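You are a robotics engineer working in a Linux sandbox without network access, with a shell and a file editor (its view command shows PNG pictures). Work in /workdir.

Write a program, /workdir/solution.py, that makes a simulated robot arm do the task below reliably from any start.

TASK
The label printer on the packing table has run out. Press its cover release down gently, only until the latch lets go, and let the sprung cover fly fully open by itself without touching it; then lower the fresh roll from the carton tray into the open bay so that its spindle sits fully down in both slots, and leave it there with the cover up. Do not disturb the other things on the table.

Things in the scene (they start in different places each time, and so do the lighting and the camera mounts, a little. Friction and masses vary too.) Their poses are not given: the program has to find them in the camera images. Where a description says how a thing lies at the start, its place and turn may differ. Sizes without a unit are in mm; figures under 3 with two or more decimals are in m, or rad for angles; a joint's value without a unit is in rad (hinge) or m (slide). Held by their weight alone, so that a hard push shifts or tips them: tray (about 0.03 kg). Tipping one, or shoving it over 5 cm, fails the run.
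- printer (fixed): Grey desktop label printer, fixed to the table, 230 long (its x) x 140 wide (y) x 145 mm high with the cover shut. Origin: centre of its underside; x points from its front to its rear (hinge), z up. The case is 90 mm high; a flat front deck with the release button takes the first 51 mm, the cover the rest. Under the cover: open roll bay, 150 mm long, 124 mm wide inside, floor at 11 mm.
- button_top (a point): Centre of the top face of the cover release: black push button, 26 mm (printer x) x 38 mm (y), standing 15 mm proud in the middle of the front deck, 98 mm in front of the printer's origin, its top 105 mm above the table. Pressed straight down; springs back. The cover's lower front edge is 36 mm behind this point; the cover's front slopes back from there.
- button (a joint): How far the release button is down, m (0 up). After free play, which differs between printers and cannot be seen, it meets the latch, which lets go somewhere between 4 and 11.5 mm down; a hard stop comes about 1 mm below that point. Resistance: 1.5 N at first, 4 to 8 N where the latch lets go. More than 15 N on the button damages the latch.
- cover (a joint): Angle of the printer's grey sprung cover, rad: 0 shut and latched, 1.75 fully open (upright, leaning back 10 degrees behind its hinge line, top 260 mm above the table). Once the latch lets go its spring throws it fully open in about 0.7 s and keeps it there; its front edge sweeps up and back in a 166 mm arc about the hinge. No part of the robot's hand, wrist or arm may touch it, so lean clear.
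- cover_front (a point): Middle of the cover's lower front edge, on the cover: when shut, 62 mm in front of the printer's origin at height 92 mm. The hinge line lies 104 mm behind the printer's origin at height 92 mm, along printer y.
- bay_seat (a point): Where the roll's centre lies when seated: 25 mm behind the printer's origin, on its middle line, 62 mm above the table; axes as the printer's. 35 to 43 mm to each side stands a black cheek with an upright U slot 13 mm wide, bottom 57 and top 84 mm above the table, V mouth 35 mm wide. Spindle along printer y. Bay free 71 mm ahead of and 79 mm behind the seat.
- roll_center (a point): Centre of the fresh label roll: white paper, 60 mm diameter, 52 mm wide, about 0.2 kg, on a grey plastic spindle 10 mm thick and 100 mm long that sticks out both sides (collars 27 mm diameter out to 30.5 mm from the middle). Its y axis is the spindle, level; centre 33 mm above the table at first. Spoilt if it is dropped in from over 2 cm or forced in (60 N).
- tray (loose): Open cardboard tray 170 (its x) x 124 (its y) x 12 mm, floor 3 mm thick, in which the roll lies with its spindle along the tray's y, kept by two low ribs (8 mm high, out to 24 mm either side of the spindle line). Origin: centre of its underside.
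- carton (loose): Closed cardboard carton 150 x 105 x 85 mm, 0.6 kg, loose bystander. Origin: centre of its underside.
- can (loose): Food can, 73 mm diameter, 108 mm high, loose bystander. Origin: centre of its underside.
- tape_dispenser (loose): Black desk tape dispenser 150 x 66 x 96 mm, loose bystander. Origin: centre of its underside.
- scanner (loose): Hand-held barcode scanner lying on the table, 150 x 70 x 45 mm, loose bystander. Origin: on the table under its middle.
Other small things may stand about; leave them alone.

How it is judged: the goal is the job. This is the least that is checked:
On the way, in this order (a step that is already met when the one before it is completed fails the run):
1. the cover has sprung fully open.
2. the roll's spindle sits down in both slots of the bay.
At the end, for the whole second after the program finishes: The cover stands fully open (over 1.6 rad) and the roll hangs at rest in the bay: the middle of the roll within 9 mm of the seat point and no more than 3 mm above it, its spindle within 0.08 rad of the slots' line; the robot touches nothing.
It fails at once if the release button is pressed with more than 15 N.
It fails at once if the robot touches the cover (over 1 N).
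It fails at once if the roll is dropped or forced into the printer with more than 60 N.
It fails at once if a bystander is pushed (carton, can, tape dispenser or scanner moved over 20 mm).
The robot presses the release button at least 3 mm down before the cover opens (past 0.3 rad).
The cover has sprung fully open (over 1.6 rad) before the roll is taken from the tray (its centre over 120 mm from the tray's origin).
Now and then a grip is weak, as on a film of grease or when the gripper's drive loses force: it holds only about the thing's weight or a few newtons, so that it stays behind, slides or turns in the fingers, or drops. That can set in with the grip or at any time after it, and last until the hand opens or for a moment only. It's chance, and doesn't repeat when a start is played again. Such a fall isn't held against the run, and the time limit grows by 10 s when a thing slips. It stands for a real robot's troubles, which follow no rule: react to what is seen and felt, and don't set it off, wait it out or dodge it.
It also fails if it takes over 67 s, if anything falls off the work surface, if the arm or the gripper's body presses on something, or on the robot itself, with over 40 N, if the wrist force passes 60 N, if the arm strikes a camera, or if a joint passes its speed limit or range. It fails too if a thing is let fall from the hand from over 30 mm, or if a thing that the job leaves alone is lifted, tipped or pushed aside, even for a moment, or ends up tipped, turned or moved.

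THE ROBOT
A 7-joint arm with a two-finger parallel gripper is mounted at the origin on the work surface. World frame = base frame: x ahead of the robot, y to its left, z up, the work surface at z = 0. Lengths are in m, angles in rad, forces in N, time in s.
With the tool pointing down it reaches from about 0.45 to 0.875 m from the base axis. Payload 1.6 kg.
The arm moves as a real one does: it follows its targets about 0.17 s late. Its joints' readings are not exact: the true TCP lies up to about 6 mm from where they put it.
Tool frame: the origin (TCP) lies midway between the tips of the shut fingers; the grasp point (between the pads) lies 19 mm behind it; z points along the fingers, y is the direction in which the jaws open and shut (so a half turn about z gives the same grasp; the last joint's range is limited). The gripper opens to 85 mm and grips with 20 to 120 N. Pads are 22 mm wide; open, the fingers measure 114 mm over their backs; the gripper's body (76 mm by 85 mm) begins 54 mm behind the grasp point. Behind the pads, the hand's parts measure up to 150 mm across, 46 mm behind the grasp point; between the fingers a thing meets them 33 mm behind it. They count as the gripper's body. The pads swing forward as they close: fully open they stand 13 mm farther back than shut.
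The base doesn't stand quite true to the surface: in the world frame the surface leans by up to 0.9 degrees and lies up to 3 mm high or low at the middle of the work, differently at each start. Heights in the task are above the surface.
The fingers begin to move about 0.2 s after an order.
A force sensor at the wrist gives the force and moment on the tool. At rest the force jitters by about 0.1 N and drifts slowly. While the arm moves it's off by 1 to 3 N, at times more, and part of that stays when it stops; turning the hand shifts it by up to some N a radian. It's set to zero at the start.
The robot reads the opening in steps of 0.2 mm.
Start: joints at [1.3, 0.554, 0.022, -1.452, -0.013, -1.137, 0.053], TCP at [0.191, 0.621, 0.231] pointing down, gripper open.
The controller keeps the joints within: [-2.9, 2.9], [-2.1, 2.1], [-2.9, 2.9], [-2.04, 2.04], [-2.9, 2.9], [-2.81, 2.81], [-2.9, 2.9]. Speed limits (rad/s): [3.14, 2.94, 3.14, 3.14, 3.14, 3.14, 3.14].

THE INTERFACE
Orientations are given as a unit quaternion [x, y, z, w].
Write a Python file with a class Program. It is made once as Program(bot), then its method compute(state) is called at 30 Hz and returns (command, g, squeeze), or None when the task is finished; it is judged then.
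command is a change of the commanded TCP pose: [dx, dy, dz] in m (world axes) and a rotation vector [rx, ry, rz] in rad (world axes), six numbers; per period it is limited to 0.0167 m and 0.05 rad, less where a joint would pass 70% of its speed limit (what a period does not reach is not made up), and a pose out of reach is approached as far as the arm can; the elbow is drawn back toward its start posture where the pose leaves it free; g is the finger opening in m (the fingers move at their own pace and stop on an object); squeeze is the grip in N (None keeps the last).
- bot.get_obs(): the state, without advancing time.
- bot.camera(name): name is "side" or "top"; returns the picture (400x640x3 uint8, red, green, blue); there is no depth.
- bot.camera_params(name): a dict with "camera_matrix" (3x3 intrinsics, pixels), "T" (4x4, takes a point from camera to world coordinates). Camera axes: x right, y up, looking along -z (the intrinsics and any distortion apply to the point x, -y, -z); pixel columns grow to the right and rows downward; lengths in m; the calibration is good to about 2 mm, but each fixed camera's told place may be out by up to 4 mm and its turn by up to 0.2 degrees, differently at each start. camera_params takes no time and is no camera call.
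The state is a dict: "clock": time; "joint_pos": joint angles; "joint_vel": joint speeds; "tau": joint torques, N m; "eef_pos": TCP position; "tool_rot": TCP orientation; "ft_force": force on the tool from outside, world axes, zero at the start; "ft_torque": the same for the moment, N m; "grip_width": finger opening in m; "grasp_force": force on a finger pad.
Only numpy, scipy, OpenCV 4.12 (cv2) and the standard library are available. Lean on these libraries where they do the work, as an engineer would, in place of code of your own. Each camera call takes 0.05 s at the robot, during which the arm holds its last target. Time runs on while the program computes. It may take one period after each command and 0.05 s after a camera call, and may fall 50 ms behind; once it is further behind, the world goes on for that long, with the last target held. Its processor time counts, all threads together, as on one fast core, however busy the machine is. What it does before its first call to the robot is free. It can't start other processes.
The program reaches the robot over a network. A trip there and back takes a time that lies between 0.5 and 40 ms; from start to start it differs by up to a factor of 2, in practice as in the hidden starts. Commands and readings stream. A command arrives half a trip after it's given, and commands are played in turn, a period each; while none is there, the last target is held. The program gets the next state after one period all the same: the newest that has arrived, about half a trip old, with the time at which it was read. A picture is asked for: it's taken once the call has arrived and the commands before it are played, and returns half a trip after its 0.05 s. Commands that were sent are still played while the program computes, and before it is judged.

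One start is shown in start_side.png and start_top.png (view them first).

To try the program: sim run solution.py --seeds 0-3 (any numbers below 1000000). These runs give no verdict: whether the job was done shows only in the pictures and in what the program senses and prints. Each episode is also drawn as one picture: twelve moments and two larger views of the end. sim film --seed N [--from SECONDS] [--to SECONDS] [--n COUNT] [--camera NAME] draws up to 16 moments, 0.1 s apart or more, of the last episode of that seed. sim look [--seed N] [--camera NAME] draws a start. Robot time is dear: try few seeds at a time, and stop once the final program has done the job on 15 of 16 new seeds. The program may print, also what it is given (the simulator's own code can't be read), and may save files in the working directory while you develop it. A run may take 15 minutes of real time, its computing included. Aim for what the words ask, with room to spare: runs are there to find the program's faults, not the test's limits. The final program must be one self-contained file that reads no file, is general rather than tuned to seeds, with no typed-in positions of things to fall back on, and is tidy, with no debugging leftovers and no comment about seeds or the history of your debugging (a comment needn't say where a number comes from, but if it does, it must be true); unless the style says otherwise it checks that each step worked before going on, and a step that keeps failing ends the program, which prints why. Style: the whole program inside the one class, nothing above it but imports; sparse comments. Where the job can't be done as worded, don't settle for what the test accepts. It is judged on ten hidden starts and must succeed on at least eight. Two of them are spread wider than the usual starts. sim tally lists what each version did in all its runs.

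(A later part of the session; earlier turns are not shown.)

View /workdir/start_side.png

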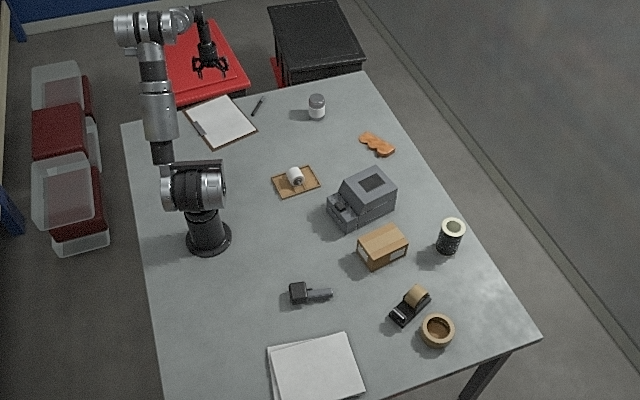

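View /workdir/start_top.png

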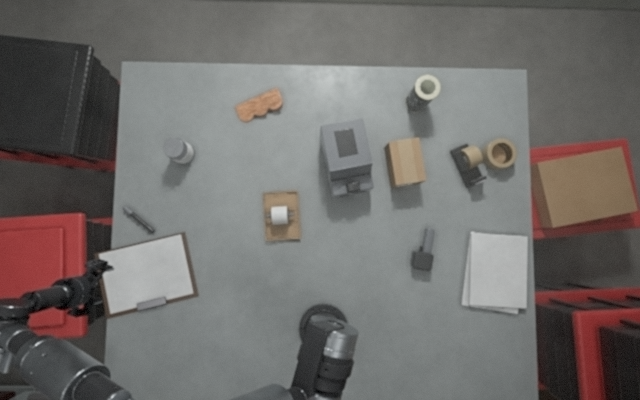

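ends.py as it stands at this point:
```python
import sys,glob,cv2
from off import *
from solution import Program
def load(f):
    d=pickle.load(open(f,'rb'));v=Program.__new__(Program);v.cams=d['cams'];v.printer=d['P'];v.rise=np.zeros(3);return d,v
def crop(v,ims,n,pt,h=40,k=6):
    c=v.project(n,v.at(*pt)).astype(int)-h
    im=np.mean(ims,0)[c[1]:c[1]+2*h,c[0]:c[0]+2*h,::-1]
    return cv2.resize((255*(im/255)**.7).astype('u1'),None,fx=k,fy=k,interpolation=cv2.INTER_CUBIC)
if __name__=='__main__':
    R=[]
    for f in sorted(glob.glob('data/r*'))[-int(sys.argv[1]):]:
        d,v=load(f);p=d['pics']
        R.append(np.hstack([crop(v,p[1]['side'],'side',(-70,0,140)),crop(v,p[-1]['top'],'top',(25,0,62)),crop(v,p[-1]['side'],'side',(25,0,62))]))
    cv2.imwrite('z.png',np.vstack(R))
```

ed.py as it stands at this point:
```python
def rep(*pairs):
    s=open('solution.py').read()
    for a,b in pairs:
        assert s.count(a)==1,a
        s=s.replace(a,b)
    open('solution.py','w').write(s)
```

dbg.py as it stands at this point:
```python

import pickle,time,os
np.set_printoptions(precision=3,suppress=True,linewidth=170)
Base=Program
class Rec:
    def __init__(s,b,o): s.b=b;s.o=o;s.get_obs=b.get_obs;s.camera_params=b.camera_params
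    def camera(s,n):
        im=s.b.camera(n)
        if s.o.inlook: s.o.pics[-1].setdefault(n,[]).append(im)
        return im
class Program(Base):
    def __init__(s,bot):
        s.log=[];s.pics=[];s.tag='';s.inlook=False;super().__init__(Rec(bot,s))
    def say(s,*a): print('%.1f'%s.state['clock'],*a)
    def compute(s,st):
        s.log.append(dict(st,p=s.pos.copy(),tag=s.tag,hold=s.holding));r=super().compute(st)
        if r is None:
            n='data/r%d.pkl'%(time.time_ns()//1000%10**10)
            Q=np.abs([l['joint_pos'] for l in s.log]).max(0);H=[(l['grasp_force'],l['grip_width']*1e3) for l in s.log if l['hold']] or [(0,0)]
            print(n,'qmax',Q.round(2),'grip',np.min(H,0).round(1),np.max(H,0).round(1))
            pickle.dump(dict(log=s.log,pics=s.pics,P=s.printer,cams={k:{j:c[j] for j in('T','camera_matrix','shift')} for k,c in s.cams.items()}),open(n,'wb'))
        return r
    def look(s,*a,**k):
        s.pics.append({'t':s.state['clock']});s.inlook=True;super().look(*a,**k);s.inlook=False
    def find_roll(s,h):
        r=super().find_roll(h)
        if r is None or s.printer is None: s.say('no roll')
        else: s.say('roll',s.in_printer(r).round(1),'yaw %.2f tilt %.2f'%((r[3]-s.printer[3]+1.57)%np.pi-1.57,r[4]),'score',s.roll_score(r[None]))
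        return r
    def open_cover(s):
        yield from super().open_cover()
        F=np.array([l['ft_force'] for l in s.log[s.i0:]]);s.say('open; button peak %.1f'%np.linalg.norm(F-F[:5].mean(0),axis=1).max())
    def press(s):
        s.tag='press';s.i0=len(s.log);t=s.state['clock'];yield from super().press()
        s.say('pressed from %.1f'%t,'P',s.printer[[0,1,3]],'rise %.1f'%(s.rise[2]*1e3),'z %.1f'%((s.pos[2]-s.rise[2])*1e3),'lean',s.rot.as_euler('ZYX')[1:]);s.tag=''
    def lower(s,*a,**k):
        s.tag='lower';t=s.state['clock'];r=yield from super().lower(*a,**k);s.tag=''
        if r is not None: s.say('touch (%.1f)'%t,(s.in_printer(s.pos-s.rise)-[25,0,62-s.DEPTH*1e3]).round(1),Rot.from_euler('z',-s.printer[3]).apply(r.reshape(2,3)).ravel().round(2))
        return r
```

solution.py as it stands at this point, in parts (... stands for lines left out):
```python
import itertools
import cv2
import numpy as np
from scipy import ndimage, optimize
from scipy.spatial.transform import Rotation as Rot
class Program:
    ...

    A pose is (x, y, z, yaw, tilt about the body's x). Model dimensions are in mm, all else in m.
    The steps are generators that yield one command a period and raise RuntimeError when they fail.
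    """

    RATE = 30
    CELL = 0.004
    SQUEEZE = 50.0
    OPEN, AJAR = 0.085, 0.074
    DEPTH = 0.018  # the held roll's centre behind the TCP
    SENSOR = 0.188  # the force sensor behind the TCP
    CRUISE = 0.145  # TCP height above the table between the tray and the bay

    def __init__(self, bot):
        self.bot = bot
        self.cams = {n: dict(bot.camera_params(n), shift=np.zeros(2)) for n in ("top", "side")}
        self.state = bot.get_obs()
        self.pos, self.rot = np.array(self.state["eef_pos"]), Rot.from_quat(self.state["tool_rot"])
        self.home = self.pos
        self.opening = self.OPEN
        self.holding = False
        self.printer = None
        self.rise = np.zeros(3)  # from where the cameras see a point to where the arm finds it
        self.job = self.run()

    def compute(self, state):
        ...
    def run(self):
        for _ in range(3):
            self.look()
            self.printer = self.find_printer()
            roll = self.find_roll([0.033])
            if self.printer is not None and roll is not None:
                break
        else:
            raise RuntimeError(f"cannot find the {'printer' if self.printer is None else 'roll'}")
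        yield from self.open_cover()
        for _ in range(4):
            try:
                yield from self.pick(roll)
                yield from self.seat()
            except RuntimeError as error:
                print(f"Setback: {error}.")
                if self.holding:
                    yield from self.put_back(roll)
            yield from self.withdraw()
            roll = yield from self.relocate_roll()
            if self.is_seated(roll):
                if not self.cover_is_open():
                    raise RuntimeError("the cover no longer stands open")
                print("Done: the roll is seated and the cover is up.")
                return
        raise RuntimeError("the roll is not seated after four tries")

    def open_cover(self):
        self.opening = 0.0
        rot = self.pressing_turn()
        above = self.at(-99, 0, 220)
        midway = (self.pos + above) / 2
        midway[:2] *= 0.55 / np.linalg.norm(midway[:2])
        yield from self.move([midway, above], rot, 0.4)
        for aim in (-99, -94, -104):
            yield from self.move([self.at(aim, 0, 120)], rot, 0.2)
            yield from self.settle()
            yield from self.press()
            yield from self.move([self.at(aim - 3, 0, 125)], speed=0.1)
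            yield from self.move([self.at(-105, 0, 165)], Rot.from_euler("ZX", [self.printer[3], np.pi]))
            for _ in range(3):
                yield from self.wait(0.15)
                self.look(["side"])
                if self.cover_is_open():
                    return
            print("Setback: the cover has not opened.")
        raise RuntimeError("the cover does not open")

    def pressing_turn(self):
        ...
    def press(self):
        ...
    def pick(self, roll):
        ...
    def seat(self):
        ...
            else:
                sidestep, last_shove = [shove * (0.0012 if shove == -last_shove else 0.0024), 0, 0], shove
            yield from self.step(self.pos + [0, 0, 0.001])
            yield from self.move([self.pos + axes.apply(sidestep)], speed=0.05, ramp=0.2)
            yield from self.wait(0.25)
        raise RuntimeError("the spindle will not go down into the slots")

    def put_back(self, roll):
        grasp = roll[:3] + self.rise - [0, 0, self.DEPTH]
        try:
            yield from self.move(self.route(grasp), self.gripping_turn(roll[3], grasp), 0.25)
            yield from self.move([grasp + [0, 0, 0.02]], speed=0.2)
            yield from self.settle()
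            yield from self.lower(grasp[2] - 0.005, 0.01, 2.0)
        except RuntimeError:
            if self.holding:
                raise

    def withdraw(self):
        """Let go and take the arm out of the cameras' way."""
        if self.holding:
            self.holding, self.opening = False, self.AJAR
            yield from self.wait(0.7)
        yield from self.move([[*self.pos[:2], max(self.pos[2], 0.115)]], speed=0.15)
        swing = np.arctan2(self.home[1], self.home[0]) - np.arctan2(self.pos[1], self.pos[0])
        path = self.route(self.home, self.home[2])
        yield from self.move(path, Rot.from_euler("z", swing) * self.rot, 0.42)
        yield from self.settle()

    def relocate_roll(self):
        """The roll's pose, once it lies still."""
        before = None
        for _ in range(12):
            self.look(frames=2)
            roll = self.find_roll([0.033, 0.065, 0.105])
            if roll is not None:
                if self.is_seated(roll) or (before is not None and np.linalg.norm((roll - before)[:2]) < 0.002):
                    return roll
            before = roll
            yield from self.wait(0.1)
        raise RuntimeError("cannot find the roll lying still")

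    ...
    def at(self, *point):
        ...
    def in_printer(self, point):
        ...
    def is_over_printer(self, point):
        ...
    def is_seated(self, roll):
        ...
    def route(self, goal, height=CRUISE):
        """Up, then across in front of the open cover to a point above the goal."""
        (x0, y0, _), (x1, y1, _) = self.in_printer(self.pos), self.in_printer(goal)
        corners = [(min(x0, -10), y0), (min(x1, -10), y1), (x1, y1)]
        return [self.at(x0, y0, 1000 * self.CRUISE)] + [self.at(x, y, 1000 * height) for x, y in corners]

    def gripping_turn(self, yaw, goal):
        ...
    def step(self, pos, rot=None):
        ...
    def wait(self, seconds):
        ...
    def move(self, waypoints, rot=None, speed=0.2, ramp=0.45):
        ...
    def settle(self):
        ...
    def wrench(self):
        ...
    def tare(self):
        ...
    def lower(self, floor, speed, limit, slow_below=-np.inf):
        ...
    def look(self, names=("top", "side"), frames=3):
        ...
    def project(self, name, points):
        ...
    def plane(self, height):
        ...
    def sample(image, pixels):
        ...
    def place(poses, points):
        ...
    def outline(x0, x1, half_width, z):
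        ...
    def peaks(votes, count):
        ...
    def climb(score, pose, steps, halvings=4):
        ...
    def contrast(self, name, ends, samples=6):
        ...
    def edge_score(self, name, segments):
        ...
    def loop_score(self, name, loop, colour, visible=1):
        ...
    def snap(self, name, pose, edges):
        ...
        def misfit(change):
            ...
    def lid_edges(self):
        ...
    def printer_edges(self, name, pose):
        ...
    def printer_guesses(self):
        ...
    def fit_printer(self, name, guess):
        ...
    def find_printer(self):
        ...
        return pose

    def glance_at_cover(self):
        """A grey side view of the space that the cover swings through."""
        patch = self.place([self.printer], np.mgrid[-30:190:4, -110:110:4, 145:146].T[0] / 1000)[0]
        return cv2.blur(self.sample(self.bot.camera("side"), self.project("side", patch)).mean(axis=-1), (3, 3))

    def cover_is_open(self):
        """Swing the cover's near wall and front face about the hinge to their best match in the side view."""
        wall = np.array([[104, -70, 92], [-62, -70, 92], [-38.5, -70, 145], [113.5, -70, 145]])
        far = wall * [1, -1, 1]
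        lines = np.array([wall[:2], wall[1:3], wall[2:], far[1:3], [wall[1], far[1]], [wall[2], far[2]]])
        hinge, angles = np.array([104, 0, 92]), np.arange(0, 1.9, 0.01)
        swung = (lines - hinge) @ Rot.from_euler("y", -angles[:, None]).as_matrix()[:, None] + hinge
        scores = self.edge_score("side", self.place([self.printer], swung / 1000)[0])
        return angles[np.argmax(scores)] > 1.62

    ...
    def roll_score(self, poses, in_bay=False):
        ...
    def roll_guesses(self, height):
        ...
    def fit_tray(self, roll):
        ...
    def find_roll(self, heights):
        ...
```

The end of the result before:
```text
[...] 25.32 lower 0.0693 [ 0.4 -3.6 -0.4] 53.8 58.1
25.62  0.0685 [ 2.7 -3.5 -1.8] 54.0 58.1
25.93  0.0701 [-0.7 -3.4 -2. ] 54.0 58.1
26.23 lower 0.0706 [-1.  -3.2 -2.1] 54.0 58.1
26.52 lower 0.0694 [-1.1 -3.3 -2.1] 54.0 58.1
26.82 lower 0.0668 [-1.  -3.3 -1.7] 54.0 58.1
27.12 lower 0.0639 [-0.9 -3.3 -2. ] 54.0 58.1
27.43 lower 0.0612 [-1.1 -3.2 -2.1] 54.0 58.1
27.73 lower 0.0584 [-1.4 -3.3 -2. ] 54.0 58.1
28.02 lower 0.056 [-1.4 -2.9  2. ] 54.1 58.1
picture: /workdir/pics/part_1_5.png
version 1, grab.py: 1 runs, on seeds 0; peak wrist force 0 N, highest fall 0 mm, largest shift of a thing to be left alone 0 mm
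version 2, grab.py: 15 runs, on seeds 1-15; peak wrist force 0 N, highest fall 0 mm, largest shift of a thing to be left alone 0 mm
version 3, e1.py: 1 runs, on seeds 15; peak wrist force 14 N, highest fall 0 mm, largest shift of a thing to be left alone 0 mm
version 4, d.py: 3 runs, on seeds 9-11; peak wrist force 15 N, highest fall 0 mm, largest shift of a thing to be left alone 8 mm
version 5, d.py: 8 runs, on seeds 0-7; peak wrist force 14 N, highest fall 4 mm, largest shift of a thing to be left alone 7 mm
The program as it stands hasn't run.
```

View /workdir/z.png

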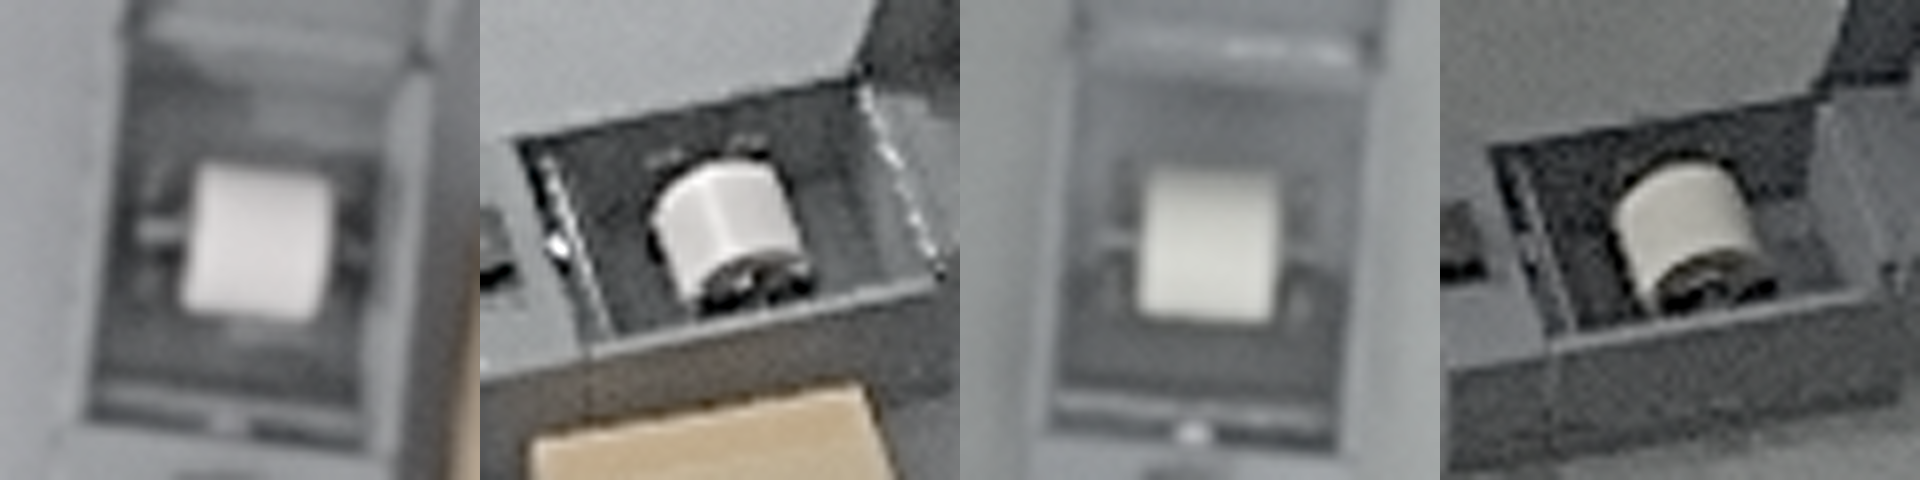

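```bash
cd /workdir; cat > a4.py <<'E'
from ends import *
from scipy.spatial.transform import Rotation as Rot
class B:
    def __init__(s,p):s.p=p;s.i=0
    def camera(s,n):s.i+=1;return s.p[n][s.i%len(s.p[n])]
for f in sorted(glob.glob('data/r*'))[-int(sys.argv[1]):]:
    d,v=load(f);v.bot=B(d['pics'][0]);v.look();r=v.find_roll([.033]);s0,t0=v.fit_tray(r)
    v.bot=B(d['pics'][-1]);v.look(frames=2);s1,t1=v.fit_tray(r)
    H=[l for l in d['log'] if l['hold']]
    print(f,r[[0,1,3]].round(2),'tray moved',(Rot.from_euler('z',-t0[3]).apply((t1-t0)[:3])*1e3).round(1),round(t1[3]-t0[3],3),'tray z %.1f'%(t0[2]*1e3),'seat',(v.in_printer(H[-1]['eef_pos'])-[25,0,0])[:2].round(1),'h %.1f'%((H[-1]['p'][2]-H[0]['p'][2])*1e3-29))
E
python3 a4.py 11
```

```text
data/r6442604595.pkl [0.43 0.22 0.6 ] tray moved [ 0.3 -1.4  3.3] 0.0 tray z 1.5 seat [0.3 0.4] h 1.0
data/r6448405839.pkl [ 0.55 -0.21  0.36] tray moved [ 0.  0. -1.] -0.008 tray z -2.3 seat [7.3 0. ] h 0.8
data/r6449203553.pkl [0.45 0.22 2.91] tray moved [ 6.8 -0.4  0. ] 0.0 tray z -1.5 seat [7.3 0. ] h 2.3
data/r6542497486.pkl [ 0.53 -0.3  -0.3 ] tray moved [ 1.9 -1.   0.8] 0.0 tray z 0.5 seat [-0.2  0.1] h 3.8
data/r6543095121.pkl [ 0.52 -0.16  0.66] tray moved [ 4.  -0.6  0.2] -0.008 tray z -1.5 seat [ 2.5 -0.4] h 1.4
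data/r6544148291.pkl [ 0.57 -0.35 -0.08] tray moved [ 0.  -0.5  1.5] 0.008 tray z -4.8 seat [ 2.2 -0. ] h 1.9
data/r6550183936.pkl [ 0.54 -0.21 -0.28] tray moved [-3.8 -1.1  2. ] 0.0 tray z -2.5 seat [ 7.3 -0. ] h -0.0
data/r6587914739.pkl [ 0.58  0.4  -0.05] tray moved [-2.  -0.1  0.5] 0.0 tray z -4.0 seat [ 2.6 -0. ] h 8.7
data/r6588029024.pkl [ 0.42  0.36 -0.31] tray moved [-6.6 -0.6  1. ] 0.008 tray z 7.8 seat [8.2 0.8] h 8.7
data/r6588181035.pkl [ 0.61 -0.27 -0.29] tray moved [-4.7  0.2 -0.2] 0.0 tray z -1.2 seat [7.3 0. ] h 0.0
data/r6594188723.pkl [ 0.48 -0.31  2.86] tray moved [1.9 0.6 0.5] 0.007 tray z -4.5 seat [ 4.7 -0.3] h 5.4
```

```bash
cd /workdir; sed -i 's/\.rise/.offset/g' solution.py dbg.py ends.py; python3 - <<'E'
from ed import rep
s=open('solution.py').read()
cut=lambda a,b:s[s.index(a):s.index(b)]
rep(('''        self.offset = np.zeros(3)  # from where the cameras see a point to where the arm finds it
''','''        # From where the cameras see a point to where the arm finds it; the button gives the height.
        self.offset = np.array([0.0035, 0, 0])
'''),
("CRUISE = 0.145","CRUISE = 0.14"),
(cut("        for _ in range(4):\n            try","    def open_cover"),'''        in_tray = roll[:2]
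        for _ in range(4):
            try:
                yield from self.pick(roll, strayed=np.linalg.norm(roll[:2] - in_tray) > 0.03)
                yield from self.seat()
            except RuntimeError as error:
                print(f"Setback: {error}.")
                if self.holding:
                    yield from self.put_back(roll)
            yield from self.let_go()
            if self.state["clock"] > 59 and self.seat_felt:
                print("Done: the roll was felt to seat; there is no time left to look at it.")
                return
            roll = yield from self.relocate_roll()
            if not self.cover_is_open():
                raise RuntimeError("the cover no longer stands open")
            if self.is_seated(roll):
                print("Done: the roll is seated and the cover is up.")
                return
            x, y, _ = self.in_printer(roll)
            if x > 35 and abs(y) < 100:
                raise RuntimeError("the roll lies too near the cover to be picked up")
        raise RuntimeError("the roll is not seated after four tries")

'''.replace("            try:\n","            felt_seated = False\n            try:\n").replace("self.seat()\n","self.seat()\n                felt_seated = True\n").replace('self.state["clock"] > 59 and self.seat_felt','felt_seated and self.state["clock"] > 59')),
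(cut("    def pick(","    def put_back"),'''    def pick(self, roll, strayed):
        """Grip the roll across its diameter; feel the way down to one that has left its place."""
        grasp = roll[:3] + self.offset - [0, 0, self.DEPTH]
        self.opening = self.AJAR if self.is_over_printer(roll) else self.OPEN
        yield from self.move(self.route(grasp), self.gripping_turn(roll[3], grasp), 0.35)
        yield from self.move([[*grasp[:2], max(grasp[2] + 0.045, 0.11 * strayed)]], speed=0.25)
        yield from self.settle()
        yield from self.lower(grasp[2], 0.016 if strayed else 0.04, 5.0)
        if self.pos[2] > grasp[2] + 0.005:
            raise RuntimeError("the hand met something on its way down to the roll")
        self.opening = 0.0
        yield from self.wait(0.7)
        self.holding = True
        yield from self.move([self.pos + [0, 0, 0.02]], speed=0.08)
        if self.state["grasp_force"] < self.SQUEEZE / 2:
            raise RuntimeError("the grip is weak")

    def seat(self):
        """Lower the roll into the bay, stepping aside from whatever it meets above the slots' bottom."""
        seat = self.at(25, 0, 62) - [0, 0, self.DEPTH]
        axes = Rot.from_euler("z", self.printer[3])
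        yield from self.move(self.route(seat), self.gripping_turn(self.printer[3], seat), 0.25)
        yield from self.move([seat + [0, 0, 0.06]], speed=0.12)
        yield from self.settle()
        shove = 0
        for _ in range(9):
            load = yield from self.lower(seat[2] - 0.012, 0.009, 2.0, slow_below=seat[2] + 0.006)
            if load is None:
                raise RuntimeError("the spindle found no slots")
            (fx, fy, fz), moment = axes.inv().apply(load.reshape(2, 3))
            height = self.pos[2] - seat[2]
            last_shove, shove = shove, np.sign(fx) * (abs(fx) > (0.3 if height > 0.004 else 1.0) * fz)
            flipped = shove * last_shove < 0
            if abs(fy) > 0.8 * max(abs(fx), fz):  # rubbing along a cheek
                sidestep, shove = [0, 0.003 * np.sign(fy), 0], 0
            elif height < 0.016 and not shove:
                return
            elif height > 0.034 or not shove or (height > 0.016 and flipped):  # paper or collar on a cheek
                cheek = np.sign(moment[0] - (self.SENSOR - self.DEPTH) * fy)
                sidestep, shove = [0, -cheek * (0.009 if height > 0.034 else 0.005), 0.001], 0
            else:  # spindle on a flank of the V
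                sidestep = [shove * (0.0012 if flipped else 0.0024), 0, 0]
            yield from self.step(self.pos + [0, 0, 0.001])
            yield from self.move([self.pos + axes.apply(sidestep)], speed=0.05, ramp=0.2)
            yield from self.wait(0.25)
        raise RuntimeError("the spindle will not go down into the slots")

'''),
('''            yield from self.move(self.route(grasp), self.gripping_turn(roll[3], grasp), 0.25)
''','''            if np.linalg.norm((self.pos - grasp)[:2]) > 0.001:
                yield from self.move(self.route(grasp), self.gripping_turn(roll[3], grasp), 0.25)
'''),
(cut("    def withdraw","        before = None"),'''    def let_go(self):
        if self.holding:
            self.holding, self.opening = False, self.AJAR
            yield from self.wait(0.7)
        yield from self.move([[*self.pos[:2], max(self.pos[2], 0.125)]], speed=0.15)

    def relocate_roll(self):
        """Take the arm out of the cameras' way and return the roll's pose once it lies still."""
        swing = np.arctan2(self.home[1], self.home[0]) - np.arctan2(self.pos[1], self.pos[0])
        yield from self.move(self.route(self.home, self.home[2]), Rot.from_euler("z", swing) * self.rot, 0.42)
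        yield from self.settle()
'''),
("(min(x0, -10), y0), (min(x1, -10), y1)","(min(x0, 18), y0), (min(x1, 18), y1)"))
E
cat > inj.py <<'E'
import sys,subprocess
from concurrent.futures import ThreadPoolExecutor as T
F={
'dropy':'''
    def step(s,*a):
        if s.holding and not hasattr(s,'did') and (%s): s.did=8;s.say('DROP')
        for c in super().step(*a):
            if getattr(s,'did',0)>0: s.did-=1;c=(c[0],.066,c[2])
            yield c
''',
'off':'''
    def seat(s):
        o=s.offset.copy();s.offset=o+Rot.from_euler('z',s.printer[3]).apply(np.array(%s)/1000)
        try: yield from super().seat()
        finally: s.offset=o
''',
'raw':'%s'}
def go(j):
    seed,k,a=j;n=f'i{seed}.py'
    open(n,'w').write(open('solution.py').read()+open('dbg.py').read()+'\nB2=Program\nclass Program(B2):'+F[k]%a)
    return str(j)+'\n'+subprocess.run(['sim','run',n,'--seeds',str(seed)],capture_output=True,text=True).stdout
def run(J):
    for j in J: print(go(j))
E
python3 - <<'E'
from inj import *
run([(20,'off','[0,7,0]'),(21,'off','[-3,-12,0]'),(22,'dropy','s.pos[2]>.09'),(23,'dropy','abs(s.in_printer(s.pos)[1])<230 and s.pos[2]>.135'),(24,'dropy','abs(s.in_printer(s.pos)[1])<30')])
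E
```

```text
(20, 'off', '[0,7,0]')
seed 20: ran (30.71 s, 0.95 s of it while the program computed)
  peaks (forces smoothed over 0.04 s; joint_speed as a share of its limit): {'wrist_N': 11.95, 'joint_speed': 0.2}
  printed:
    0.0 roll [ 17.5 293.8  33. ] yaw 0.12 tilt 0.00 score [1.05]
    9.2 pressed from 4.8 P [0.541 0.026 0.017] rise 2.5 z 99.5 lean [0.    3.142]
    Setback: the cover has not opened.
    18.1 pressed from 12.6 P [0.541 0.026 0.017] rise 2.7 z 98.3 lean [0.    3.142]
    Setback: the cover has not opened.
    27.0 pressed from 21.4 P [0.541 0.026 0.017] rise 2.5 z 98.4 lean [0.    3.142]
    Setback: the cover has not opened.
    Stopped: the cover does not open.
    data/r7081750182.pkl qmax [1.3  0.55 0.55 2.01 0.39 1.14 0.26] grip [0 0] [0 0]
seed 20 drawn, picture: /workdir/pics/film_29_20.png
1 run

(21, 'off', '[-3,-12,0]')
seed 21: ran (37.84 s, 1.91 s of it while the program computed)
  peaks (forces smoothed over 0.04 s; joint_speed as a share of its limit): {'wrist_N': 7.05, 'joint_speed': 0.43}
  printed:
    0.0 roll [-176.6  283.6   33. ] yaw 0.05 tilt 0.00 score [0.686]
    9.8 pressed from 5.2 P [ 0.597  0.056 -0.254] rise 1.2 z 101.2 lean [-0.22   3.142]
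    11.4 open; button peak 7.1
    22.2 touch (20.3) [-0.  -0.  48.5] [ 0.58  0.3   3.51 -0.08 -0.05  0.02]
    27.4 touch (22.9) [-0.   9.  15.4] [ 1.99  0.18  2.34  0.01 -0.32  0.01]
    31.1 touch (27.9) [2.4 9.  0.4] [-0.76  0.21  4.96 -0.03  0.2  -0.02]
    35.8 roll [25.  -1.9 65.5] yaw -0.02 tilt 0.00 score [1.28]
    Done: the roll is seated and the cover is up.
    data/r7136109680.pkl qmax [1.3  0.82 0.55 2.01 0.42 1.14 2.38] grip [53.7 58.3] [54.1 58.3]
seed 21 drawn, picture: /workdir/pics/film_30_21.png
1 run

(22, 'dropy', 's.pos[2]>.09')
seed 22: ran (55.23 s, 3.42 s of it while the program computed)
  peaks (forces smoothed over 0.04 s; joint_speed as a share of its limit): {'wrist_N': 17.9, 'joint_speed': 0.23}
  printed:
    0.0 roll [-65.5 209.3  33. ] yaw -0.24 tilt 0.00 score [0.831]
    12.9 pressed from 6.6 P [0.574 0.007 0.089] rise -0.5 z 97.9 lean [-0.1    3.142]
    14.4 open; button peak 7.2
    20.4 DROP
    Setback: the roll is not in the hand.
    24.1 roll [-125.7  231.6   33. ] yaw -0.54 tilt 0.00 score [0.89]
    25.1 roll [-125.7  231.6   33. ] yaw -0.54 tilt 0.00 score [0.896]
    44.9 touch (39.2) [ 0.  -0.  13.6] [ 1.89 -0.1   1.91 -0.05 -0.36  0.08]
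    48.3 touch (45.5) [2.4 0.  0.1] [-0.87  0.68  5.09  0.07  0.2  -0.02]
    52.9 roll [26.  -0.2 64.5] yaw 0.01 tilt 0.00 score [1.034]
    Stopped: the cover no longer stands open.
    data/r7206776243.pkl qmax [1.3  0.71 0.47 2.01 0.38 1.14 1.74] grip [ 0.  47.9] [54.4 66. ]
seed 22 drawn, picture: /workdir/pics/film_31_22.png
1 run

(23, 'dropy', 'abs(s.in_printer(s.pos)[1])<230 and s.pos[2]>.135')
seed 23: stopped at 67.00 s: out of time (67.0 s, 2.68 s of it while the program computed)
  peaks (forces smoothed over 0.04 s; joint_speed as a share of its limit): {'wrist_N': 17.45, 'joint_speed': 0.26}
  printed:
    0.0 roll [  27.4 -308.3   33. ] yaw 0.03 tilt 0.00 score [0.635]
    12.8 pressed from 6.5 P [ 0.578  0.014 -0.224] rise 4.1 z 96.6 lean [-0.12   3.142]
    14.3 open; button peak 7.2
    21.0 DROP
    Setback: the roll is not in the hand.
    25.1 roll [  52.6 -155.9   33. ] yaw 0.52 tilt 0.00 score [0.594]
    26.0 roll [  52.6 -155.9   33. ] yaw 0.52 tilt 0.00 score [0.588]
    45.8 touch (40.9) [-0.  -0.  20.1] [ 1.47 -0.08  2.49  0.11 -0.22 -0.05]
    47.3 touch (46.4) [ 2.4 -0.  17.2] [ 1.33 -0.44  4.22  0.03 -0.21 -0.12]
    48.5 touch (47.9) [ 4.8 -0.  16.8] [-1.52  0.12  5.06 -0.04  0.29 -0.19]
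    49.9 touch (49.2) [ 4.8  5.  17. ] [-2.56  0.28  4.2   0.12  0.42  0.05]
    51.1 touch (50.4) [ 2.4  5.  17.2] [-1.4  -0.55  2.7  -0.02  0.25  0.04]
    52.3 touch (51.7) [-0.  5. 18.] [-1.55 -0.85  2.83 -0.06  0.25  0.04]
    53.6 touch (52.9) [-2.4  5.  19.2] [-1.43 -1.15  3.47 -0.11  0.3   0.05]
    54.8 touch (54.1) [-4.8  5.  20.7] [-1.82 -0.62  3.45  0.    0.33  0.06]
    56.0 touch (55.4) [-7.2  5.  22.5] [-1.67 -0.55  3.22  0.    0.33  0.05]
    Setback: the spindle will not go down into the slots.
    61.8 touch (59.3) [  27.6 -155.9  -28.7] [-3.52  1.2  12.54  0.18  0.76  0.  ]
seed 23 drawn, picture: /workdir/pics/film_32_23.png
1 run

(24, 'dropy', 'abs(s.in_printer(s.pos)[1])<30')
seed 24: ran (25.3 s, 1.18 s of it while the program computed)
  peaks (forces smoothed over 0.04 s; joint_speed as a share of its limit): {'wrist_N': 10.33, 'joint_speed': 0.38}
  printed:
    0.0 roll [  36.4 -257.2   33. ] yaw -0.58 tilt 0.00 score [0.866]
    10.7 pressed from 4.9 P [ 0.557 -0.079  0.   ] rise 0.9 z 97.9 lean [-0.06   3.142]
    12.2 open; button peak 7.4
    19.2 DROP
    Setback: the roll is not in the hand.
    23.4 roll [27.3  3.  68. ] yaw -0.00 tilt 0.00 score [0.954]
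    Stopped: the cover no longer stands open.
    data/r7327968194.pkl qmax [1.3  0.86 0.5  2.   0.38 1.14 1.78] grip [ 0.  46.6] [53.9 66. ]
seed 24 drawn, picture: /workdir/pics/film_33_24.png
1 run
```

```bash
cd /workdir; cat > a5.py <<'E'
from ends import *
from scipy.spatial.transform import Rotation as Rot
class B:
    def __init__(s,p):s.p=p;s.i=0
    def camera(s,n):s.i+=1;return s.p[n][s.i%len(s.p[n])]
T=[]
for f in sorted(glob.glob('data/r*')):
    d,v=load(f);o=f
    for k in(0,1,-1):
        v.bot=B(d['pics'][k]);v.look(['side']);es=Program.edge_score
        def spy(n,seg): v.seg=seg;v.sc=es(v,n,seg);return v.sc
        v.edge_score=spy;v.cover_is_open();s=v.sc
        o+=' | s0 %.2f mid %.2f@%d open %.2f@%d'%(s[:3].max(),s[10:160].max(),10+s[10:160].argmax(),s[165:].max(),165+s[165:].argmax())
    print(o)
    im=crop(v,d['pics'][-1]['side'],'side',(60,0,150),48,5);c=v.project('side',v.at(60,0,150)).astype(int)-48
    for a,col in((175,(0,255,0)),(s.argmax(),(0,0,255))):cv2.polylines(im,np.round((v.project('side',v.seg[a])-c+.5)*5-.5).astype(np.int32),False,col)
    T.append(im)
cv2.imwrite('z.png',np.hstack(T[-4:]))
E
python3 a5.py
```

View /workdir/z.png

View /workdir/pics/film_32_23.png

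```text
data/r6442604595.pkl | s0 0.51 mid 0.43@10 open 0.28@171 | s0 0.44 mid 0.49@146 open 0.70@175 | s0 0.60 mid 0.51@15 open 0.70@174
data/r6448405839.pkl | s0 0.44 mid 0.41@11 open 0.09@181 | s0 0.43 mid 0.37@138 open 0.72@176 | s0 0.39 mid 0.43@46 open 0.72@176
data/r6449203553.pkl | s0 0.35 mid 0.36@10 open 0.10@180 | s0 0.40 mid 0.48@10 open 0.55@178 | s0 0.49 mid 0.47@10 open 0.57@178
data/r6542497486.pkl | s0 0.67 mid 0.50@12 open 0.16@174 | s0 0.56 mid 0.58@144 open 0.76@175 | s0 0.58 mid 0.57@144 open 0.76@175
data/r6543095121.pkl | s0 0.48 mid 0.45@43 open 0.14@173 | s0 0.46 mid 0.53@10 open 0.76@176 | s0 0.46 mid 0.59@10 open 0.75@176
data/r6544148291.pkl | s0 0.60 mid 0.42@10 open 0.21@165 | s0 0.62 mid 0.66@12 open 0.74@169 | s0 0.67 mid 0.53@10 open 0.69@168
data/r6550183936.pkl | s0 0.52 mid 0.46@10 open 0.14@177 | s0 0.58 mid 0.55@150 open 0.75@175 | s0 0.45 mid 0.61@10 open 0.74@175
data/r6587914739.pkl | s0 0.49 mid 0.39@10 open 0.11@172 | s0 0.53 mid 0.50@13 open 0.74@174 | s0 0.59 mid 0.49@12 open 0.72@179
data/r6588029024.pkl | s0 0.53 mid 0.43@10 open 0.26@168 | s0 0.52 mid 0.52@11 open 0.78@175 | s0 0.61 mid 0.54@14 open 0.78@175
data/r6588181035.pkl | s0 0.45 mid 0.38@10 open 0.25@175 | s0 0.53 mid 0.44@10 open 0.59@179 | s0 0.48 mid 0.43@36 open 0.60@176
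data/r6594188723.pkl | s0 0.54 mid 0.35@44 open 0.15@174 | s0 0.45 mid 0.40@150 open 0.67@174 | s0 0.48 mid 0.42@15 open 0.65@174
data/r7081750182.pkl | s0 0.41 mid 0.32@10 open 0.09@172 | s0 0.51 mid 0.53@10 open 0.45@175 | s0 0.50 mid 0.53@10 open 0.46@175
data/r7136109680.pkl | s0 0.60 mid 0.42@39 open 0.17@183 | s0 0.55 mid 0.48@143 open 0.75@175 | s0 0.53 mid 0.54@143 open 0.74@175
data/r7206776243.pkl | s0 0.56 mid 0.40@10 open 0.24@175 | s0 0.48 mid 0.50@15 open 0.66@173 | s0 0.64 mid 0.51@10 open 0.61@176
data/r7327968194.pkl | s0 0.61 mid 0.48@10 open 0.30@165 | s0 0.60 mid 0.57@11 open 0.69@176 | s0 0.71 mid 0.65@10 open 0.71@175
```

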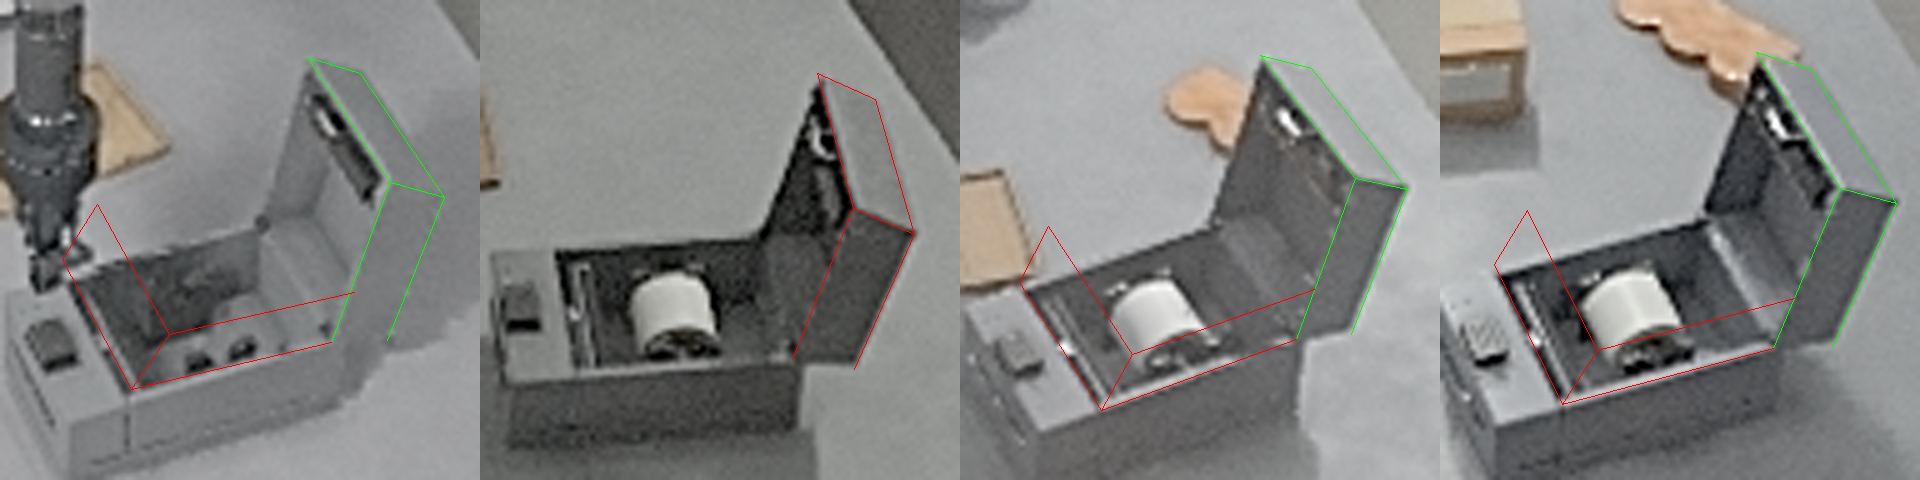

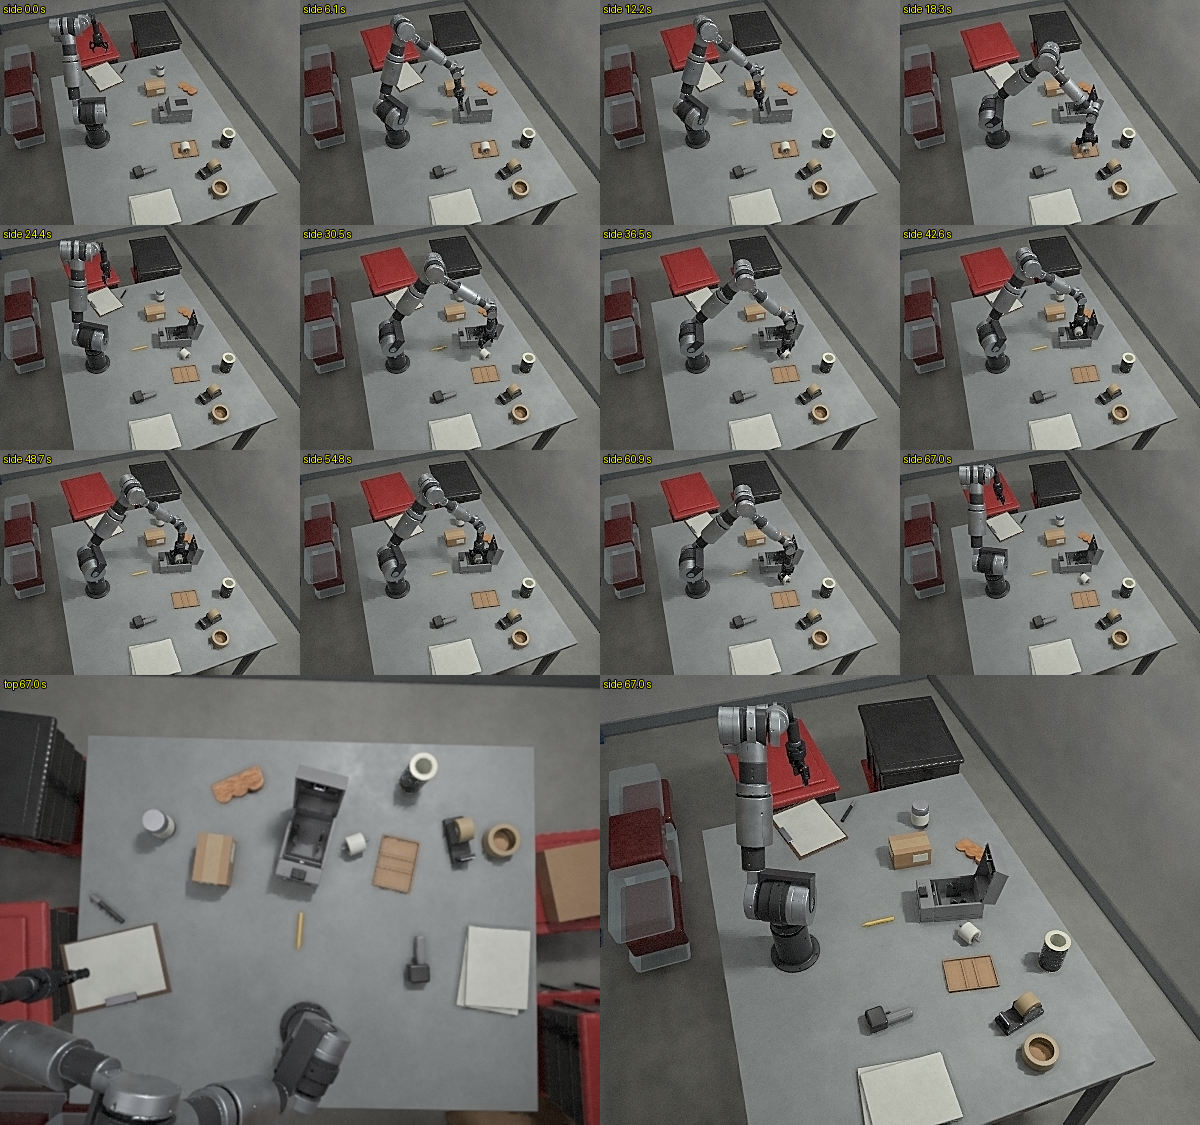

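```bash
cd /workdir; python3 - <<'E'
from ed import rep
s=open('solution.py').read()
if 'cover_scores' not in s:
  rep(('''    def cover_is_open(self):
        """Swing the cover's near wall and front face about the hinge to their best match in the side view."""
''','''    def cover_scores(self):
        """How well the cover's near wall and front face match the side view at each of the raised angles."""
'''),
('''        hinge, angles = np.array([104, 0, 92]), np.arange(0, 1.9, 0.01)
''','''        hinge = np.array([104, 0, 92])
'''),("-angles[:, None]","-self.RAISED[:, None]"),
('''        scores = self.edge_score("side", self.place([self.printer], swung / 1000)[0])
        return angles[np.argmax(scores)] > 1.62
''','''        return self.edge_score("side", self.place([self.printer], swung / 1000)[0])

    def cover_is_open(self):
        scores = self.cover_scores()
        best = np.argmax(scores)
        return self.RAISED[best] > 1.62 and scores[best] > self.backdrop[best] + 0.12
'''),
("    SQUEEZE = 50.0\n","    RAISED = np.arange(0.8, 1.9, 0.01)\n    SQUEEZE = 50.0\n"),
("        self.printer = None\n","        self.printer = None\n        self.backdrop = None  # the raised cover's scores while it is still shut\n"),
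("        yield from self.open_cover()\n","        self.backdrop = self.cover_scores()\n        yield from self.open_cover()\n"))
s=open('dbg.py').read()
s=s.replace("r=super().compute(st)\n","r=super().compute(st) if st['clock']<getattr(s,'END',99) else None\n")
open('dbg.py','w').write(s)
s=open('inj.py').read().replace("class Program(B2):'","class Program(B2):\\n    END=64'");open('inj.py','w').write(s)
from inj import *
run([(23,'dropy','abs(s.in_printer(s.pos)[1])<230 and s.pos[2]>.135')])
E
sim film --seed 23 --from 37 --to 52 --n 4 --camera side
cat > a6.py <<'E'
from ends import *
from scipy.spatial.transform import Rotation as Rot
d,v=load(sorted(glob.glob('data/r*'),key=__import__('os').path.getmtime)[-1]);R=Rot.from_euler('z',-v.printer[3])
for l in d['log'][::8]:
    if 36<l['clock']<54: print(round(l['clock'],1),(v.in_printer(l['eef_pos'])).round(1),R.apply(l['ft_force']).round(1),R.apply(l['ft_torque']).round(2),round(l['grasp_force']),round(l['grip_width']*1e3,1))
cv2.imwrite('z.png',np.hstack([crop(v,d['pics'][k][n],n,p,24,10) for k,p in((0,(27,-308,33)),(3,(52,-156,33))) for n in('top','side')]))
E
python3 a6.py
```

View /workdir/z.png

```text
(23, 'dropy', 'abs(s.in_printer(s.pos)[1])<230 and s.pos[2]>.135')
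seed 23: ran (56.35 s, 1.83 s of it while the program computed)
  peaks (forces smoothed over 0.04 s; joint_speed as a share of its limit): {'wrist_N': 13.83, 'joint_speed': 0.3}
  printed:
    0.0 roll [  27.4 -308.3   33. ] yaw 0.03 tilt 0.00 score [0.635]
    12.2 pressed from 5.9 P [ 0.578  0.014 -0.224] rise 4.1 z 96.6 lean [-0.12   3.142]
    13.8 open; button peak 7.5
    20.5 DROP
    Setback: the roll is not in the hand.
    24.6 roll [  75.  -151.2   33. ] yaw 0.87 tilt 0.00 score [0.673]
    25.2 roll [  75.  -151.2   33. ] yaw 0.86 tilt 0.00 score [0.677]
    45.4 touch (40.1) [-0.  -0.  17.2] [ 1.63 -0.08  3.35  0.11 -0.28 -0.05]
    47.4 touch (45.9) [ 2.4 -0.   9.7] [ 2.38  0.13  0.89  0.03 -0.4  -0.09]
    49.9 touch (47.9) [ 4.8 -0.   1.8] [-1.08 -0.28  4.72  0.04  0.21  0.02]
    54.5 roll [28.1 -0.6 67. ] yaw -0.02 tilt 0.00 score [1.084]
    Done: the roll is seated and the cover is up.
    data/r7767247628.pkl qmax [1.3  0.81 0.58 2.02 0.45 1.14 2.  ] grip [ 0.  46.6] [54.6 66. ]
seed 23 drawn, picture: /workdir/pics/film_34_23.png
1 run

picture: /workdir/pics/part_2_23.png
36.3 [  78.2 -150.7   18.7] [-3.7 -3.9  0.6] [-0.13  0.17 -0.04] 0 62.3
36.5 [  78.7 -150.8   19. ] [-3.7 -2.8 12.3] [ 0.11  0.25 -0.01] 51 58.3
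36.8 [  78.8 -150.8   19.1] [-4.1 -3.3  8.2] [ 0.05  0.33 -0.01] 52 58.3
37.1 [  76.7 -150.5   26. ] [-2.5 -3.6 -3.1] [ 0.    0.01 -0.02] 54 58.3
37.3 [  78.3 -150.7   38.4] [-2.3 -3.3 -2.3] [ 0.    0.   -0.02] 54 58.3
37.6 [  77.6 -150.9   46.1] [-2.8 -3.  -3. ] [ 0.02 -0.01 -0.02] 54 58.3
37.9 [  80.3 -151.3   99.8] [-2.6 -2.2 -2.3] [ 0.   -0.04 -0.04] 54 58.3
38.1 [  58.8 -150.3  141.3] [-3.5 -2.5 -1.7] [-0.03 -0.03 -0.06] 54 58.3
38.4 [  25.5 -122.3  146.5] [-4.9 -3.6 -2.8] [-0.04  0.03 -0.08] 54 58.3
38.7 [ 22.5 -59.  146.1] [-4.3 -2.9 -2.4] [ 0.01 -0.03 -0.09] 54 58.3
38.9 [ 27.6  -6.8 145.8] [-3.7 -1.  -1.8] [ 0.1  -0.03 -0.1 ] 54 58.3
39.2 [ 31.4   1.4 144.6] [-4.1 -2.1 -2.1] [ 0.01 -0.02 -0.09] 54 58.3
39.5 [ 30.9   1.3 130.9] [-3.9 -1.9 -2. ] [ 0.   -0.03 -0.1 ] 54 58.3
39.7 [ 28.    0.5 109.6] [-4.2 -2.1 -2.5] [ 0.   -0.03 -0.1 ] 54 58.3
40.0 [ 28.2   0.5 107. ] [-4.1 -2.6 -2.4] [ 0.01 -0.02 -0.09] 54 58.3
40.3 [ 28.3   0.6 107.7] [-4.  -2.5 -2.3] [ 0.01 -0.02 -0.09] 54 58.3
40.5 [ 28.3   0.6 107. ] [-4.1 -2.5 -2.3] [-0.   -0.03 -0.1 ] 54 58.3
40.8 [ 28.5   0.7 105.4] [-4.  -2.5 -2.2] [ 0.02 -0.03 -0.09] 54 58.3
41.1 [ 28.4   0.7 102.5] [-4.3 -2.6 -2.4] [ 0.   -0.02 -0.09] 54 58.3
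41.3 [28.3  0.6 99.8] [-4.2 -2.5 -1.9] [ 0.01 -0.03 -0.09] 54 58.3
41.6 [28.3  0.6 97.4] [-4.  -2.3 -2.1] [ 0.01 -0.03 -0.08] 54 58.3
41.9 [28.3  0.6 95. ] [-4.1 -2.6 -2.1] [ 0.01 -0.03 -0.1 ] 54 58.3
42.1 [28.3  0.6 92.6] [-4.  -2.  -2.3] [-0.   -0.02 -0.09] 54 58.3
42.4 [28.3  0.6 90.2] [-4.3 -2.4 -2.1] [ 0.01 -0.03 -0.09] 54 58.3
42.7 [28.3  0.6 87.8] [-4.2 -2.3 -2.4] [-0.   -0.03 -0.09] 54 58.3
42.9 [28.3  0.6 85.4] [-4.  -2.4 -2.3] [ 0.   -0.03 -0.08] 54 58.3
43.2 [28.3  0.6 83. ] [-4.  -2.5 -2.2] [-0.01 -0.03 -0.11] 54 58.3
43.5 [28.3  0.6 80.6] [-3.9 -2.5 -2.3] [ 0.01 -0.03 -0.1 ] 54 58.3
43.7 [28.3  0.6 78.2] [-4.1 -2.5 -2.1] [ 0.   -0.03 -0.1 ] 54 58.3
44.0 [28.3  0.6 75.8] [-4.2 -2.4 -1.8] [ 0.01 -0.04 -0.1 ] 54 58.3
44.3 [28.3  0.6 73.4] [-4.3 -2.8 -2.3] [ 0.   -0.04 -0.1 ] 54 58.3
44.5 [28.3  0.6 71. ] [-3.9 -2.3 -2. ] [ 0.01 -0.04 -0.09] 54 58.3
44.8 [28.3  0.6 68.6] [-3.8 -2.2 -2.3] [-0.   -0.02 -0.11] 54 58.3
45.1 [28.3  0.6 66.2] [-3.9 -2.5 -1.8] [ 0.03 -0.06 -0.11] 54 58.3
45.3 [29.3  0.7 64.6] [-2.  -2.3  1.5] [ 0.13 -0.37 -0.16] 54 58.3
45.6 [29.1  0.7 64.8] [ 0.4 -1.9  0.1] [ 0.17 -0.8  -0.26] 54 58.3
45.9 [28.9  0.4 65.6] [-4.  -2.2 -2.3] [ 0.02 -0.03 -0.11] 54 58.3
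46.1 [29.9  0.5 66. ] [-4.2 -2.5 -2.3] [ 0.   -0.02 -0.1 ] 54 58.3
46.4 [30.6  0.6 64.9] [-4.6 -2.3 -2.3] [ 0.01 -0.02 -0.1 ] 54 58.3
46.7 [31.4  0.8 62.7] [-3.9 -2.3 -2.1] [ 0.01 -0.04 -0.09] 54 58.3
46.9 [31.2  0.7 60.2] [-2.9 -2.3 -1.8] [ 0.03 -0.21 -0.13] 54 58.3
47.2 [31.2  0.7 57.8] [-2.  -2.3 -1.8] [ 0.03 -0.37 -0.18] 54 58.3
47.5 [31.2  0.7 56.8] [-1.7 -2.5 -1.2] [ 0.03 -0.46 -0.18] 54 58.3
47.7 [31.1  0.5 57.7] [-2.  -2.1 -2.6] [ 0.02 -0.39 -0.17] 54 58.3
48.0 [32.1  0.5 58.4] [-4.  -2.3 -2.1] [-0.   -0.04 -0.1 ] 54 58.3
48.3 [32.7  0.6 58.6] [-3.8 -2.3 -2. ] [ 0.01 -0.03 -0.09] 54 58.3
48.5 [33.4  0.7 56.4] [-3.8 -2.2 -2.3] [ 0.   -0.04 -0.09] 54 58.3
48.8 [33.5  0.8 54.1] [-4.1 -2.1 -2.3] [-0.01 -0.04 -0.09] 54 58.3
49.1 [33.2  0.7 52.7] [-4.  -2.4 -2. ] [ 0.02 -0.03 -0.07] 54 58.3
49.3 [33.1  0.6 51.6] [-3.8 -2.4 -2.1] [ 0.01 -0.03 -0.09] 54 58.3
49.6 [33.1  0.6 50.5] [-4.  -2.5 -2.1] [-0.   -0.03 -0.1 ] 54 58.3
49.9 [33.1  0.6 49.8] [-5.4 -2.5  3.8] [ 0.04  0.23 -0.07] 55 58.3
50.1 [33.1  0.6 49.8] [-6.  -2.6  5.5] [ 0.05  0.34 -0.09] 55 58.3
50.4 [33.4  0.8 49.4] [-4.2 -2.4  0.2] [ 0.   -0.03 -0.09] 0 74.0
50.7 [33.4  0.7 49.4] [-4.  -2.4  0.2] [ 0.   -0.03 -0.08] 0 74.0
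50.9 [32.3  0.4 50. ] [-3.9 -2.7 -0.4] [ 0.01 -0.02 -0.1 ] 0 74.0
51.2 [32.5  0.6 75.4] [-3.4 -2.4 -0.4] [-0.   -0.01 -0.1 ] 0 74.0
51.5 [ 33.6   0.8 111.9] [-2.9 -2.6  0.5] [ 0.01 -0.02 -0.1 ] 0 74.0
51.7 [ 33.1   0.2 124.1] [-3.8 -2.3  0. ] [-0.01 -0.01 -0.09] 0 74.0
52.0 [ 30.4   1.1 152.5] [-3.2 -3.  -1.4] [ 0.01 -0.04 -0.09] 0 74.0
52.3 [  4.2  20.6 225.7] [-3.  -3.4  2.3] [-0.06 -0.08 -0.08] 0 74.0
52.5 [-71.   90.5 236.1] [-2.7 -2.8 -0.3] [ 0.01 -0.03 -0.06] 0 74.0
52.8 [-150.9  167.1  236.3] [-4.  -3.1  0.1] [ 0.02 -0.02 -0.07] 0 74.0
53.1 [-230.6  243.6  236.4] [-4.  -3.3 -0.8] [ 0.04 -0.02 -0.04] 0 74.0
53.3 [-310.8  319.5  236.9] [-2.9 -3.3 -0.4] [ 0.01 -0.02 -0.03] 0 74.0
53.6 [-390.8  395.9  237. ] [-0.4 -3.7  1.5] [ 0.02 -0.02 -0.02] 0 74.0
53.9 [-469.4  470.4  236.7] [-3.2 -4.3 -0.7] [ 0.06  0.04 -0.02] 0 74.0
```

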